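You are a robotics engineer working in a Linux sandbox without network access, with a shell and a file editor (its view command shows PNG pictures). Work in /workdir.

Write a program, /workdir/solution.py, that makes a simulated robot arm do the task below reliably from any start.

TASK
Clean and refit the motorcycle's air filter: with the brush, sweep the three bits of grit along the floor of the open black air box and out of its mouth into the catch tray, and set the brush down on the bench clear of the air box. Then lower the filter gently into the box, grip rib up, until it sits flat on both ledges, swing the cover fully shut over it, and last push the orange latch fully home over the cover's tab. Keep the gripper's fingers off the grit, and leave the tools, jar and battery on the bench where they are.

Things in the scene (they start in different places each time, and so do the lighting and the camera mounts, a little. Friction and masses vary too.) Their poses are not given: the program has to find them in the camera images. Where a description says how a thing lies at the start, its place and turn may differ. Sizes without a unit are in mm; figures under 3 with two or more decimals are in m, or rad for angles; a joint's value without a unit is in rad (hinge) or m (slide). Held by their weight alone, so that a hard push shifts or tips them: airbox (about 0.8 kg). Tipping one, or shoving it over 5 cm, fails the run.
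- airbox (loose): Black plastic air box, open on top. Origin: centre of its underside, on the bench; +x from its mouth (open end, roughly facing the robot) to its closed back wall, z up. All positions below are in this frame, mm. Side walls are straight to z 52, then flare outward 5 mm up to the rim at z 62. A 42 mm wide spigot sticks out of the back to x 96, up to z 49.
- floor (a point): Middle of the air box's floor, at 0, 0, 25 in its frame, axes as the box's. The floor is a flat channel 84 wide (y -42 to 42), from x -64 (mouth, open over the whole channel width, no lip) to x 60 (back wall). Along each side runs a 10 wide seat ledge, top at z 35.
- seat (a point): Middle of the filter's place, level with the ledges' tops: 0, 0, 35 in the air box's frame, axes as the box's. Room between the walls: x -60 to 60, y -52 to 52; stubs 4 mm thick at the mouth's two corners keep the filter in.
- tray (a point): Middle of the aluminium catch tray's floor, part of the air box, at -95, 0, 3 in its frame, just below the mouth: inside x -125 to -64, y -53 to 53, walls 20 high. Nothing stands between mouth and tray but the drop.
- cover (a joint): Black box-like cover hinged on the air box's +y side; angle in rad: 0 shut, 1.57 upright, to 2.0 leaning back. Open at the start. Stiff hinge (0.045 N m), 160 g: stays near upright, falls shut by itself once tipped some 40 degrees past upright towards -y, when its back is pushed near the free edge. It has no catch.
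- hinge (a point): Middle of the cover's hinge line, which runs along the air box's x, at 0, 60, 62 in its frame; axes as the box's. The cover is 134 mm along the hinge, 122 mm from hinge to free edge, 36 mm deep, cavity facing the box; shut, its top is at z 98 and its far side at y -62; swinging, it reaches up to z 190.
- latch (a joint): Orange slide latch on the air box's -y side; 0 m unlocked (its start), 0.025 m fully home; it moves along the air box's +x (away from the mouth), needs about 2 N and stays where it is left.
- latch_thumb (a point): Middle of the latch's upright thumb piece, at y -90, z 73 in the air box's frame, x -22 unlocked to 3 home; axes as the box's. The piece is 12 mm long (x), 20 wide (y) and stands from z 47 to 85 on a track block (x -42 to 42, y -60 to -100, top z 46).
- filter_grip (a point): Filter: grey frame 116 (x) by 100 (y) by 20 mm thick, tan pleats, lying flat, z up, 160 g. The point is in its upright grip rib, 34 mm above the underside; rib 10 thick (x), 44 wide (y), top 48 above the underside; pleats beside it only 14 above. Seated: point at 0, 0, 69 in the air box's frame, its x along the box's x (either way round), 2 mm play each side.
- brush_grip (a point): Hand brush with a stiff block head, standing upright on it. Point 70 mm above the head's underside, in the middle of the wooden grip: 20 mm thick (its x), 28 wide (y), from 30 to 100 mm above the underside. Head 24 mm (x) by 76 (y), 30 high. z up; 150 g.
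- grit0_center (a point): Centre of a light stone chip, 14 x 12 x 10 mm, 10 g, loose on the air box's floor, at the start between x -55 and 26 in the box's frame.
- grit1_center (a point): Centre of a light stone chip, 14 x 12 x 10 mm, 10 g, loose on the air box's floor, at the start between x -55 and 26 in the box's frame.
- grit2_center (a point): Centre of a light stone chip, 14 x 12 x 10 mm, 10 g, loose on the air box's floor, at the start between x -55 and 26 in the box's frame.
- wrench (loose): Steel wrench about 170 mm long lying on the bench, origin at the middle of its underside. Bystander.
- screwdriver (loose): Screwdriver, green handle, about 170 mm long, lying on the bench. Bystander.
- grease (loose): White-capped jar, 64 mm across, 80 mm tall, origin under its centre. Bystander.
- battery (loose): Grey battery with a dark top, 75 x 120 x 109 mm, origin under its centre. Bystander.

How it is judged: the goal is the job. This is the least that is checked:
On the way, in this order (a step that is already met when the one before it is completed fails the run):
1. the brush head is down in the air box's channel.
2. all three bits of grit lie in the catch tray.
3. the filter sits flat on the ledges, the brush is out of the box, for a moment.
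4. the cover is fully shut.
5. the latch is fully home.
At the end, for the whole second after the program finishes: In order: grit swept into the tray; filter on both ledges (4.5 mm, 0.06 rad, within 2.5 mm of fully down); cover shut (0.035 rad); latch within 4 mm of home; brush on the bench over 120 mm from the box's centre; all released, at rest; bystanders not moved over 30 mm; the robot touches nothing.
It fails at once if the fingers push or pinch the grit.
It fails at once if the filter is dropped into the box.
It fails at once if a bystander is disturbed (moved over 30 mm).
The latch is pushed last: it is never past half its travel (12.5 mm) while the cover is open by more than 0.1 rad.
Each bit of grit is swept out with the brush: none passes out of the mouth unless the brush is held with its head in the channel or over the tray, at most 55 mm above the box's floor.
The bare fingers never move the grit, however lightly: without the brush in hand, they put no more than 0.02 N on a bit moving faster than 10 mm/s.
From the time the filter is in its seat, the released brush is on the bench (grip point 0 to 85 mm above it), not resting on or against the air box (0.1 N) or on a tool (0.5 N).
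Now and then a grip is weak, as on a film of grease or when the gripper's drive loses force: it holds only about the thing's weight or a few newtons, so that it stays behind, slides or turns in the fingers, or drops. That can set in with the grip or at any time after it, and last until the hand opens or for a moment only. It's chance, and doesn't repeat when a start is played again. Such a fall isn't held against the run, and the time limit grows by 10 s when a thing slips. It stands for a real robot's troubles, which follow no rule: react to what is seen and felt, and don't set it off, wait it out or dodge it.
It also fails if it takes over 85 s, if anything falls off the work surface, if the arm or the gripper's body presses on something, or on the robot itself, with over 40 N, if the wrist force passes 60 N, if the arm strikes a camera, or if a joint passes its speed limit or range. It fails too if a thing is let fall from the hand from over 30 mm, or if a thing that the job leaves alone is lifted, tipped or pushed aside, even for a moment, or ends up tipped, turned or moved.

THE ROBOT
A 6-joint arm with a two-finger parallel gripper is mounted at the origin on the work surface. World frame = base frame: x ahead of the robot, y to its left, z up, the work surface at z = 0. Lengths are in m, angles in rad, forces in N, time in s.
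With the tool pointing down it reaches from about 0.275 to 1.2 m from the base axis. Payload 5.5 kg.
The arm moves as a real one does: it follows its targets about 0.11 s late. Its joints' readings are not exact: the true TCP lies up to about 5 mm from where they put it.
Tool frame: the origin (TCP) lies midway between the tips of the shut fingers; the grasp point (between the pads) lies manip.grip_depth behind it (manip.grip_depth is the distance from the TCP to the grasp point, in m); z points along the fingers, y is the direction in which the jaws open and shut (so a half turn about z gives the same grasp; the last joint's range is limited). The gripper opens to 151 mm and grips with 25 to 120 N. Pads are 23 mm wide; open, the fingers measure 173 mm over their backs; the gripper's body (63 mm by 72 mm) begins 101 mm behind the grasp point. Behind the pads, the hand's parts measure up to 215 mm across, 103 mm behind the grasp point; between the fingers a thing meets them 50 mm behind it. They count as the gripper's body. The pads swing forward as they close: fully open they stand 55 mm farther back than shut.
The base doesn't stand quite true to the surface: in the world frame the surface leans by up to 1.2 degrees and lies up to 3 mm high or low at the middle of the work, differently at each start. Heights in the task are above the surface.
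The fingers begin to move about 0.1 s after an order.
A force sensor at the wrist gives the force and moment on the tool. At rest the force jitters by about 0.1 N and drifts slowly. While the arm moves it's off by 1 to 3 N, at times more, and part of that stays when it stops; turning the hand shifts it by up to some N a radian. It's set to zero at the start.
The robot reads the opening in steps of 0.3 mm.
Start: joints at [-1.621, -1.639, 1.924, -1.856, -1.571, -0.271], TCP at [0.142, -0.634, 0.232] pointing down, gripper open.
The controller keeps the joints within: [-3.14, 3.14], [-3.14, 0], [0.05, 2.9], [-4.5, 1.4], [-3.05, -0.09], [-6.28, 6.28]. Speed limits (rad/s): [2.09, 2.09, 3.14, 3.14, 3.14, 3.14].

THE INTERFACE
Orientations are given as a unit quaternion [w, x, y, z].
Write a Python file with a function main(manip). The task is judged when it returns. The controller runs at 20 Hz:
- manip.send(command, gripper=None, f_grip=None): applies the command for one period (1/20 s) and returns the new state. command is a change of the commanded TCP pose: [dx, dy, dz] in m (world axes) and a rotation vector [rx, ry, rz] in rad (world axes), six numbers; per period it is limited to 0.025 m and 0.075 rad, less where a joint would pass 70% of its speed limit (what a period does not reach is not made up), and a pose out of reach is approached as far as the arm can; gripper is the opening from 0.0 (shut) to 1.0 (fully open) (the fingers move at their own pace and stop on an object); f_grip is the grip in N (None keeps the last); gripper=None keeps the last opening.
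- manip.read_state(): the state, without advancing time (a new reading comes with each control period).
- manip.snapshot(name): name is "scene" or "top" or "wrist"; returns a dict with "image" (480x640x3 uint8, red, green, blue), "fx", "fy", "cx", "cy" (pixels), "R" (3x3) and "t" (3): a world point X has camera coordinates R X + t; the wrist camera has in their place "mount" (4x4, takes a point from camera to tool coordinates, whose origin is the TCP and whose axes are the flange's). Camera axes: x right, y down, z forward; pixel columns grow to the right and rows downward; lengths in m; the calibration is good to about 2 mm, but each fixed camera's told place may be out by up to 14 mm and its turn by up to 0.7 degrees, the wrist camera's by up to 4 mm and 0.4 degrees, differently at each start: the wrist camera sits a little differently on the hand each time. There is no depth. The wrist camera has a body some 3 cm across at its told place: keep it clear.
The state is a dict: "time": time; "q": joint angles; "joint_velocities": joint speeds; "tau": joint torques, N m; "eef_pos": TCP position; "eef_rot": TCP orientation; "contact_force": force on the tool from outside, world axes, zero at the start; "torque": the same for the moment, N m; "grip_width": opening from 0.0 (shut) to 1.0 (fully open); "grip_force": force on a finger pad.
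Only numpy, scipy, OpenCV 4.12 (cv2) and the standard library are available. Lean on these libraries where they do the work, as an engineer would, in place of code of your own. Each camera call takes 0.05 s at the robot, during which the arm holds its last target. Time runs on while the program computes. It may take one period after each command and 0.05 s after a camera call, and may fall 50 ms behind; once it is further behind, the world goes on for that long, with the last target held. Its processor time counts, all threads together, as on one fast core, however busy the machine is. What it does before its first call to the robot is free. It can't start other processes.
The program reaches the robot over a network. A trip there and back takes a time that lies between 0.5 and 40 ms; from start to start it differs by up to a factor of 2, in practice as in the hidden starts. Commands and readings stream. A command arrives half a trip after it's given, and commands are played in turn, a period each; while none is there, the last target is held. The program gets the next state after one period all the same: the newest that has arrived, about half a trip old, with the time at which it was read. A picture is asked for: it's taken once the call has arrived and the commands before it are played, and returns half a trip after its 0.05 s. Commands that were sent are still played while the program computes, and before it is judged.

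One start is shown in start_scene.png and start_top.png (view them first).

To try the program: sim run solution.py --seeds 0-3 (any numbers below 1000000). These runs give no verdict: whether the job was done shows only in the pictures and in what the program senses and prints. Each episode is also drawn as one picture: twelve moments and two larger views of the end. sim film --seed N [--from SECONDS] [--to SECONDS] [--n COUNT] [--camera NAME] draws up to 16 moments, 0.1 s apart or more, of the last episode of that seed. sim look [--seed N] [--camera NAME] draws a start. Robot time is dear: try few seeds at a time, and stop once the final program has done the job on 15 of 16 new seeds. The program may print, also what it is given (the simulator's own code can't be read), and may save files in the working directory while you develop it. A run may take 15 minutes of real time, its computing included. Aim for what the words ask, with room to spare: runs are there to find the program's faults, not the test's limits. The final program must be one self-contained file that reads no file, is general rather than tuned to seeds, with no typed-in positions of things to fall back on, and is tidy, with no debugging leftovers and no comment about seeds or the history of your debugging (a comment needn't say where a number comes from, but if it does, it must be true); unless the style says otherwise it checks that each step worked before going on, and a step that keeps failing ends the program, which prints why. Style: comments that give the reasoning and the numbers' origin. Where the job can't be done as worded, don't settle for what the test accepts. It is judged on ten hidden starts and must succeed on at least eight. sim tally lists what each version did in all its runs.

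View /workdir/start_scene.png

View /workdir/start_top.png

```bash
cd /workdir; ls -la; sim --help; sim run --help; sim look --help; sim film --help; nproc; python3 -V
```

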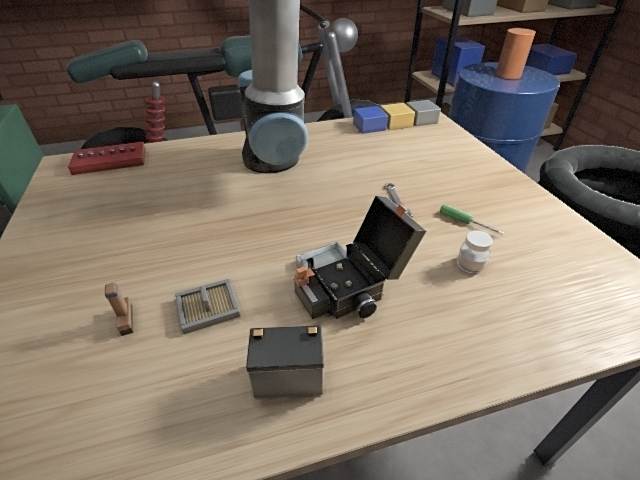

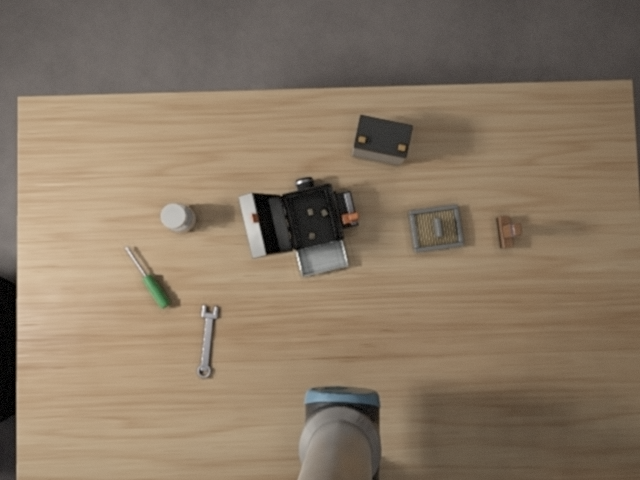

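```text
total 768
drwxr-xr-x  3 agent agent   4096 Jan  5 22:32 .
drwxr-xr-x 23 root  root    4096 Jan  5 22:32 ..
drwxr-xr-x  2 agent agent   4096 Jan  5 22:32 pics
-rw-r--r--  1 agent agent 418442 Jan  1  1970 start_scene.png
-rw-r--r--  1 agent agent 348953 Jan  1  1970 start_top.png
usage: sim [-h] {run,look,film,tally} ...

positional arguments:
  {run,look,film,tally}

options:
  -h, --help            show this help message and exit
usage: sim run [-h] [--seeds SEEDS] [--film] program

positional arguments:
  program

options:
  -h, --help     show this help message and exit
  --seeds SEEDS
  --film
usage: sim look [-h] [--seed SEED] [--camera CAMERA]

options:
  -h, --help       show this help message and exit
  --seed SEED
  --camera CAMERA
usage: sim film [-h] [--seed SEED] [--from START] [--to STOP] [--n N]
                [--camera CAMERA]

options:
  -h, --help       show this help message and exit
  --seed SEED
  --from START
  --to STOP
  --n N
  --camera CAMERA
4
Python 3.13.15
```

```bash
cd /workdir; ls -la . pics; for s in 0 1 2 3 4 5 6 7; do sim look --seed $s --camera top; done; sim look --seed 0 --camera wrist; sim look --seed 0; ls pics; sim tally; python3 -c "import cv2,scipy,matplotlib;print('ok')"
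```

```text
.:
total 768
drwxr-xr-x  3 agent agent   4096 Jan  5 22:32 .
drwxr-xr-x 23 root  root    4096 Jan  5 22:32 ..
drwxr-xr-x  2 agent agent   4096 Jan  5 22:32 pics
-rw-r--r--  1 agent agent 418442 Jan  1  1970 start_scene.png
-rw-r--r--  1 agent agent 348953 Jan  1  1970 start_top.png

pics:
total 8
drwxr-xr-x 2 agent agent 4096 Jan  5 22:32 .
drwxr-xr-x 3 agent agent 4096 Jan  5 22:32 ..
picture: /workdir/pics/look_1.png
picture: /workdir/pics/look_2.png
picture: /workdir/pics/look_3.png
picture: /workdir/pics/look_4.png
picture: /workdir/pics/look_5.png
picture: /workdir/pics/look_6.png
picture: /workdir/pics/look_7.png
picture: /workdir/pics/look_8.png
picture: /workdir/pics/look_9.png
picture: /workdir/pics/look_10.png
look_1.png
look_10.png
look_2.png
look_3.png
look_4.png
look_5.png
look_6.png
look_7.png
look_8.png
look_9.png
no runs yet
Traceback (most recent call last):
  File "<string>", line 1, in <module>
    import cv2,scipy,matplotlib;print('ok')
    ^^^^^^^^^^^^^^^^^^^^^^^^^^^
ModuleNotFoundError: No module named 'matplotlib'
```

```bash
cd /workdir; python3 -c "
import cv2,numpy as np
im=[cv2.imread(f'pics/look_{i}.png') for i in range(1,11)]
print([i.shape for i in im])
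cv2.imwrite('m.png',np.vstack([np.hstack(im[i:i+3]) for i in (0,3,6)]))"
```

View /workdir/m.png

```text
[(480, 640, 3), (480, 640, 3), (480, 640, 3), (480, 640, 3), (480, 640, 3), (480, 640, 3), (480, 640, 3), (480, 640, 3), (480, 640, 3), (480, 640, 3)]
```

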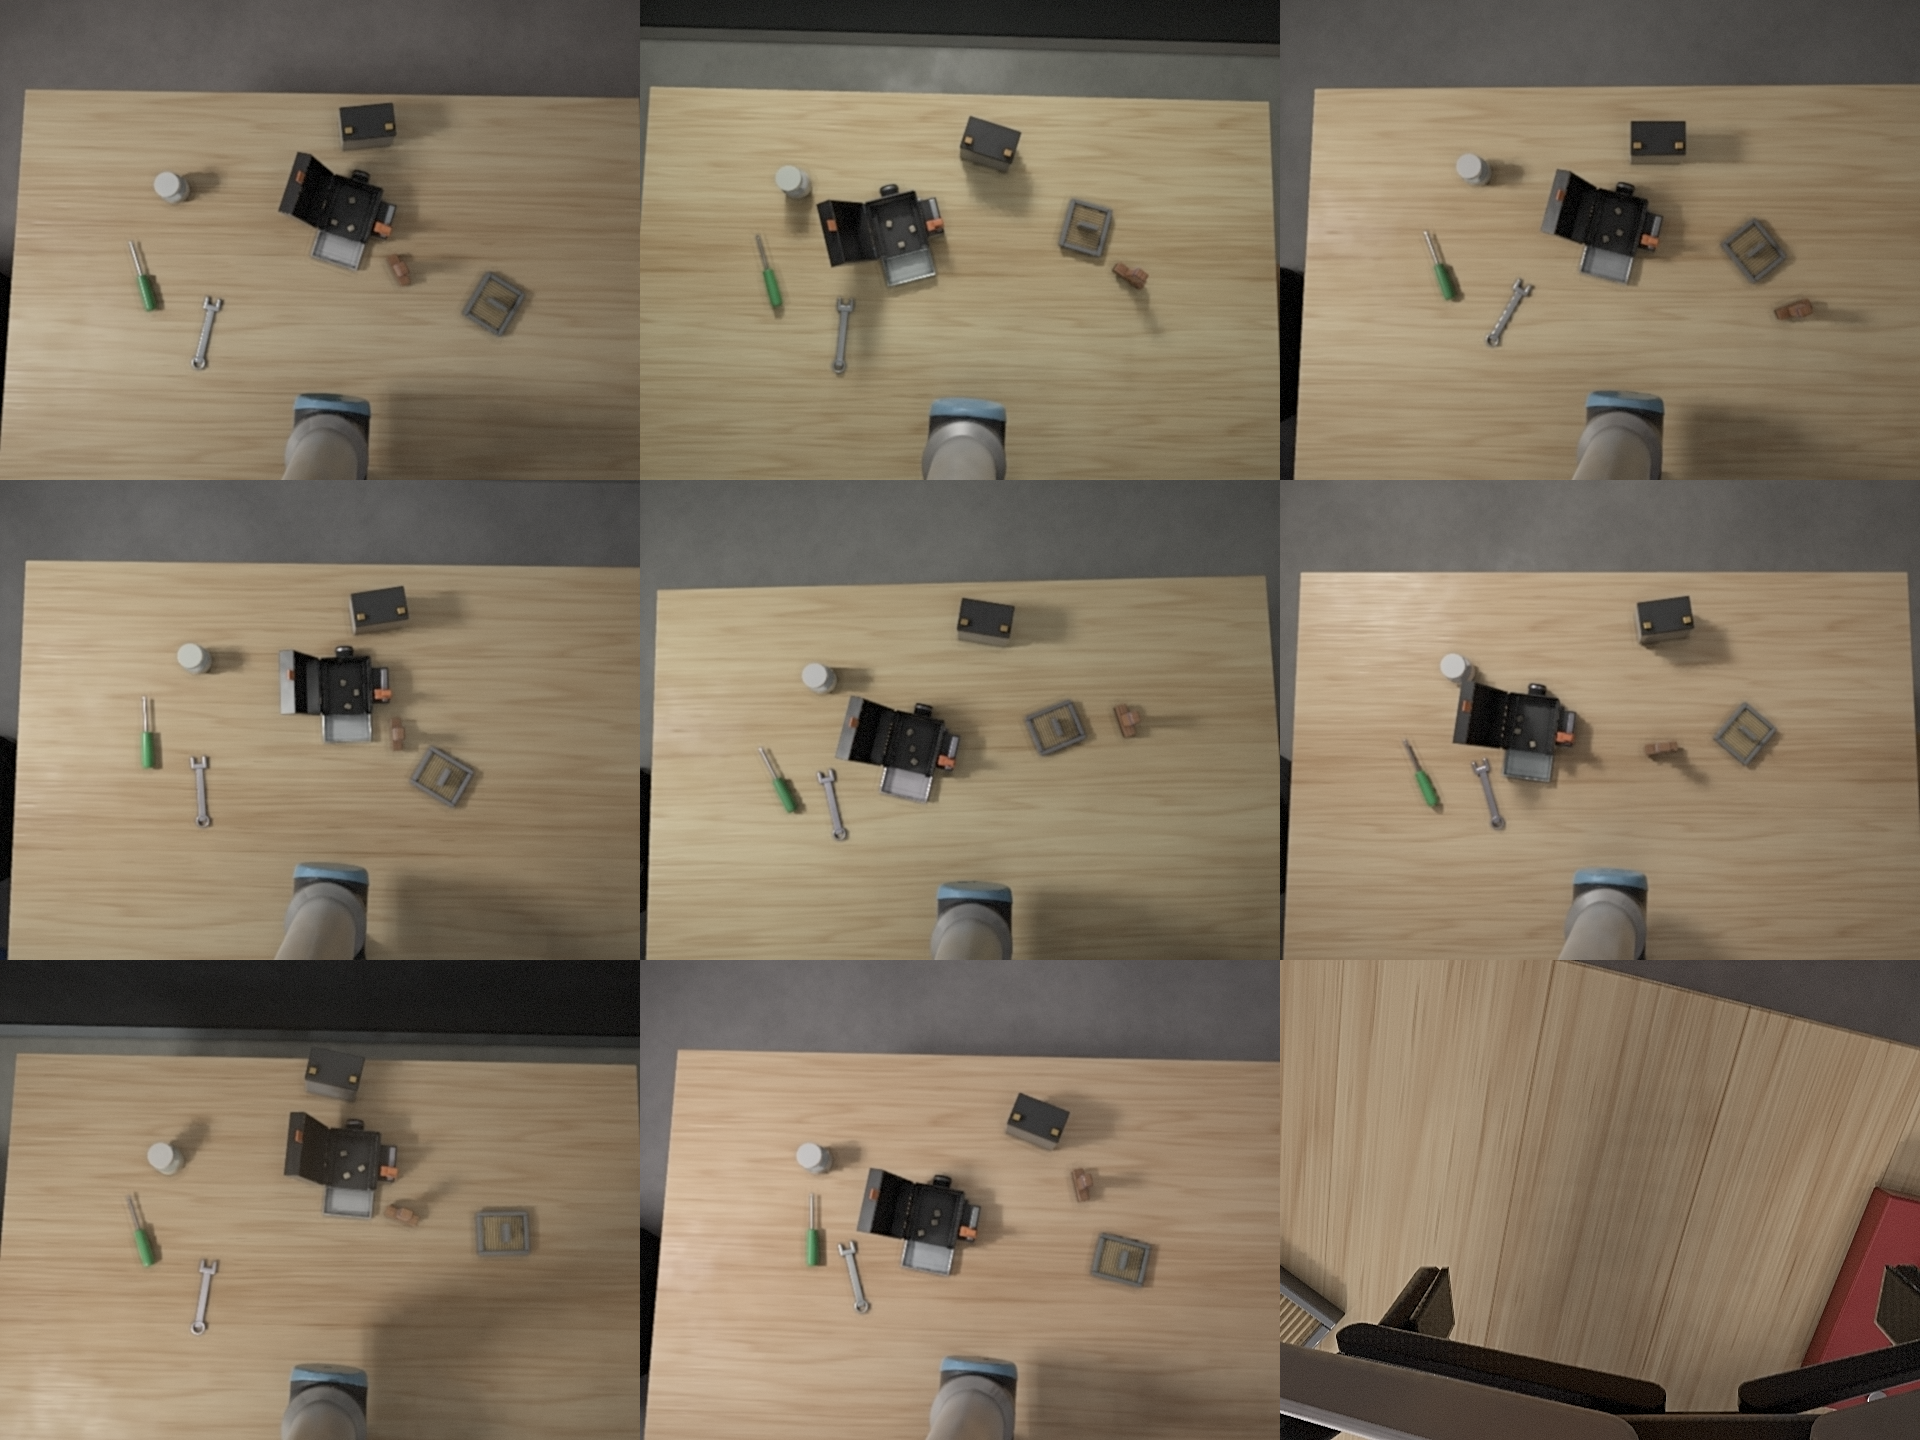

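```bash
cd /workdir; mkdir -p data; cat > probe0.py <<'E'
import numpy as np, pickle, time, os
def main(manip):
    np.set_printoptions(precision=4,suppress=True)
    s=manip.read_state(); print(s, manip.grip_depth, [a for a in dir(manip) if a[0]!='_'])
    d={n:manip.snapshot(n) for n in ('top','scene','wrist')}
    for n in d: print(n,{k:v for k,v in d[n].items() if k!='image'})
    for i in range(30):
        s=manip.send([0]*6,0.0,40); print(round(s['time'],3),s['grip_width'],s['grip_force'],s['contact_force'])
    d['w2']=manip.snapshot('wrist')
    pickle.dump(d,open('data/p0_%d.pkl'%len(os.listdir('data')),'wb'))
E
sim run probe0.py --seeds 0; ls data pics
```

```text
seed 0: ran (3.13 s)
  peaks (forces smoothed over 0.04 s; joint_speed as a share of its limit): {'wrist_N': 0.24, 'joint_speed': 0.0}
  printed:
    {'time': 0.0, 'q': array([-1.621 , -1.6387,  1.9242, -1.8563, -1.5708, -0.271 ]), 'joint_velocities': array([ 0.0015, -0.0009, -0.0024, -0.0018, -0.0018, -0.0001]), 'tau': array([ -0.3103, -39.3651, -47.3067,  -4.5648,   0.0109,   0.0056]), 'eef_pos': array([ 0.1423, -0.6342,  0.232 ]), 'eef_rot': array([-0.    ,  0.7807, -0.6249, -0.    ]), 'contact_force': array([0., 0., 0.]), 'torque': array([-0.    , -0.0004,  0.0002]), 'grip_force': 0.0, 'grip_width': 0.9998938992042441} 0.018 ['Unreachable', 'grip_depth', 'read_state', 'send', 'snapshot']
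    top {'fx': 516.0138998783467, 'fy': 516.0138998783467, 'cx': 327.242870445039, 'cy': 241.23063888422104, 'R': array([[ 0.0054, -0.9999, -0.0124],
           [-0.9963, -0.0043, -0.0853],
           [ 0.0853,  0.0128, -0.9963]]), 't': array([0.0022, 0.5886, 1.1828])}
    scene {'fx': 383.76353660965106, 'fy': 383.76353660965106, 'cx': 318.2437008435649, 'cy': 245.4055713788213, 'R': array([[ 0.2972,  0.9546,  0.0203],
           [ 0.6439, -0.1847, -0.7425],
           [-0.705 ,  0.2337, -0.6696]]), 't': array([-0.1698, -0.3107,  1.3075])}
    wrist {'fx': 534.40094934238, 'fy': 534.40094934238, 'cx': 325.50394348033257, 'cy': 244.01492070633878, 'mount': array([[ 0.0003, -0.9406, -0.3396,  0.0912],
           [ 1.    ,  0.0004, -0.0002, -0.0202],
           [ 0.0003, -0.3396,  0.9406, -0.2244],
           [ 0.    ,  0.    ,  0.    ,  1.    ]])}
    0.275 0.9998938992042441 0.0 [0.0371 0.0848 0.1129]
    0.325 0.9998938992042441 0.0 [-0.0387  0.149   0.0333]
    0.375 0.9914058355437666 0.0 [-0.0747 -0.1182  0.4365]
    0.425 0.9591511936339523 0.0 [-0.082  -0.0001  0.0101]
    0.475 0.9201061007957559 0.0 [ 0.0244 -0.0897 -0.2296]
    0.525 0.8742705570291777 0.0 [-0.0346 -0.0171 -0.1915]
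    0.575 0.8250397877984086 0.0 [ 0.0331  0.0378 -0.2176]
    0.625 0.7673209549071618 0.0 [-0.1153  0.0269 -0.1137]
    0.675 0.7062068965517242 0.0 [-0.0332  0.0901  0.1385]
    0.725 0.64 0.0 [ 0.0247 -0.0473 -0.0849]
    0.775 0.5720954907161804 0.0 [-0.0809 -0.1292 -0.4381]
    0.825 0.5160742705570291 0.0 [-0.0952 -0.078  -0.3702]
    0.875 0.46344827586206894 0.0 [ 0.0424  0.1321 -0.117 ]
    0.925 0.4108222811671088 0.0 [ 0.0002  0.0326 -0.2641]
    0.975 0.35649867374005306 0.0 [ 0.0948  0.0618 -0.219 ]
    1.025 0.30387267904509285 0.0 [ 0.2968  0.0522 -0.3805]
    1.075 0.25124668435013264 0.0 [-0.1838 -0.0398 -0.0771]
    1.125 0.19862068965517243 0.0 [-0.1125 -0.0671 -0.1305]
    1.175 0.1442970822281167 0.0 [ 0.0332 -0.2304 -0.2174]
    1.225 0.0916710875331565 0.0 [ 0.0611 -0.0935  0.1072]
    1.275 0.03904509283819629 0.0 [ 0.0599 -0.0565  0.0187]
    1.325 0.0016976127320954908 0.0 [ 0.0002 -0.0583 -0.0838]
    1.375 0.0 0.0 [ 0.1536 -0.0605 -0.0048]
    1.425 0.0 0.0 [ 0.0064  0.2012 -0.0526]
    1.475 0.0 0.0 [-0.106  -0.0496 -0.1914]
    1.525 -0.0 0.0 [-0.1732 -0.0482  0.0425]
    1.575 0.0 0.0 [ 0.1394  0.0959 -0.0078]
    1.625 0.0 0.0 [-0.0479 -0.0581  0.205 ]
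    1.675 0.0 0.0 [-0.0964 -0.0377  0.0572]
    1.725 0.0 0.0 [-0.058   0.0969 -0.123 ]
seed 0 drawn, picture: /workdir/pics/film_1_0.png
1 run
data:
p0_0.pkl

pics:
film_1_0.png
look_1.png
look_10.png
look_2.png
look_3.png
look_4.png
look_5.png
look_6.png
look_7.png
look_8.png
look_9.png
```

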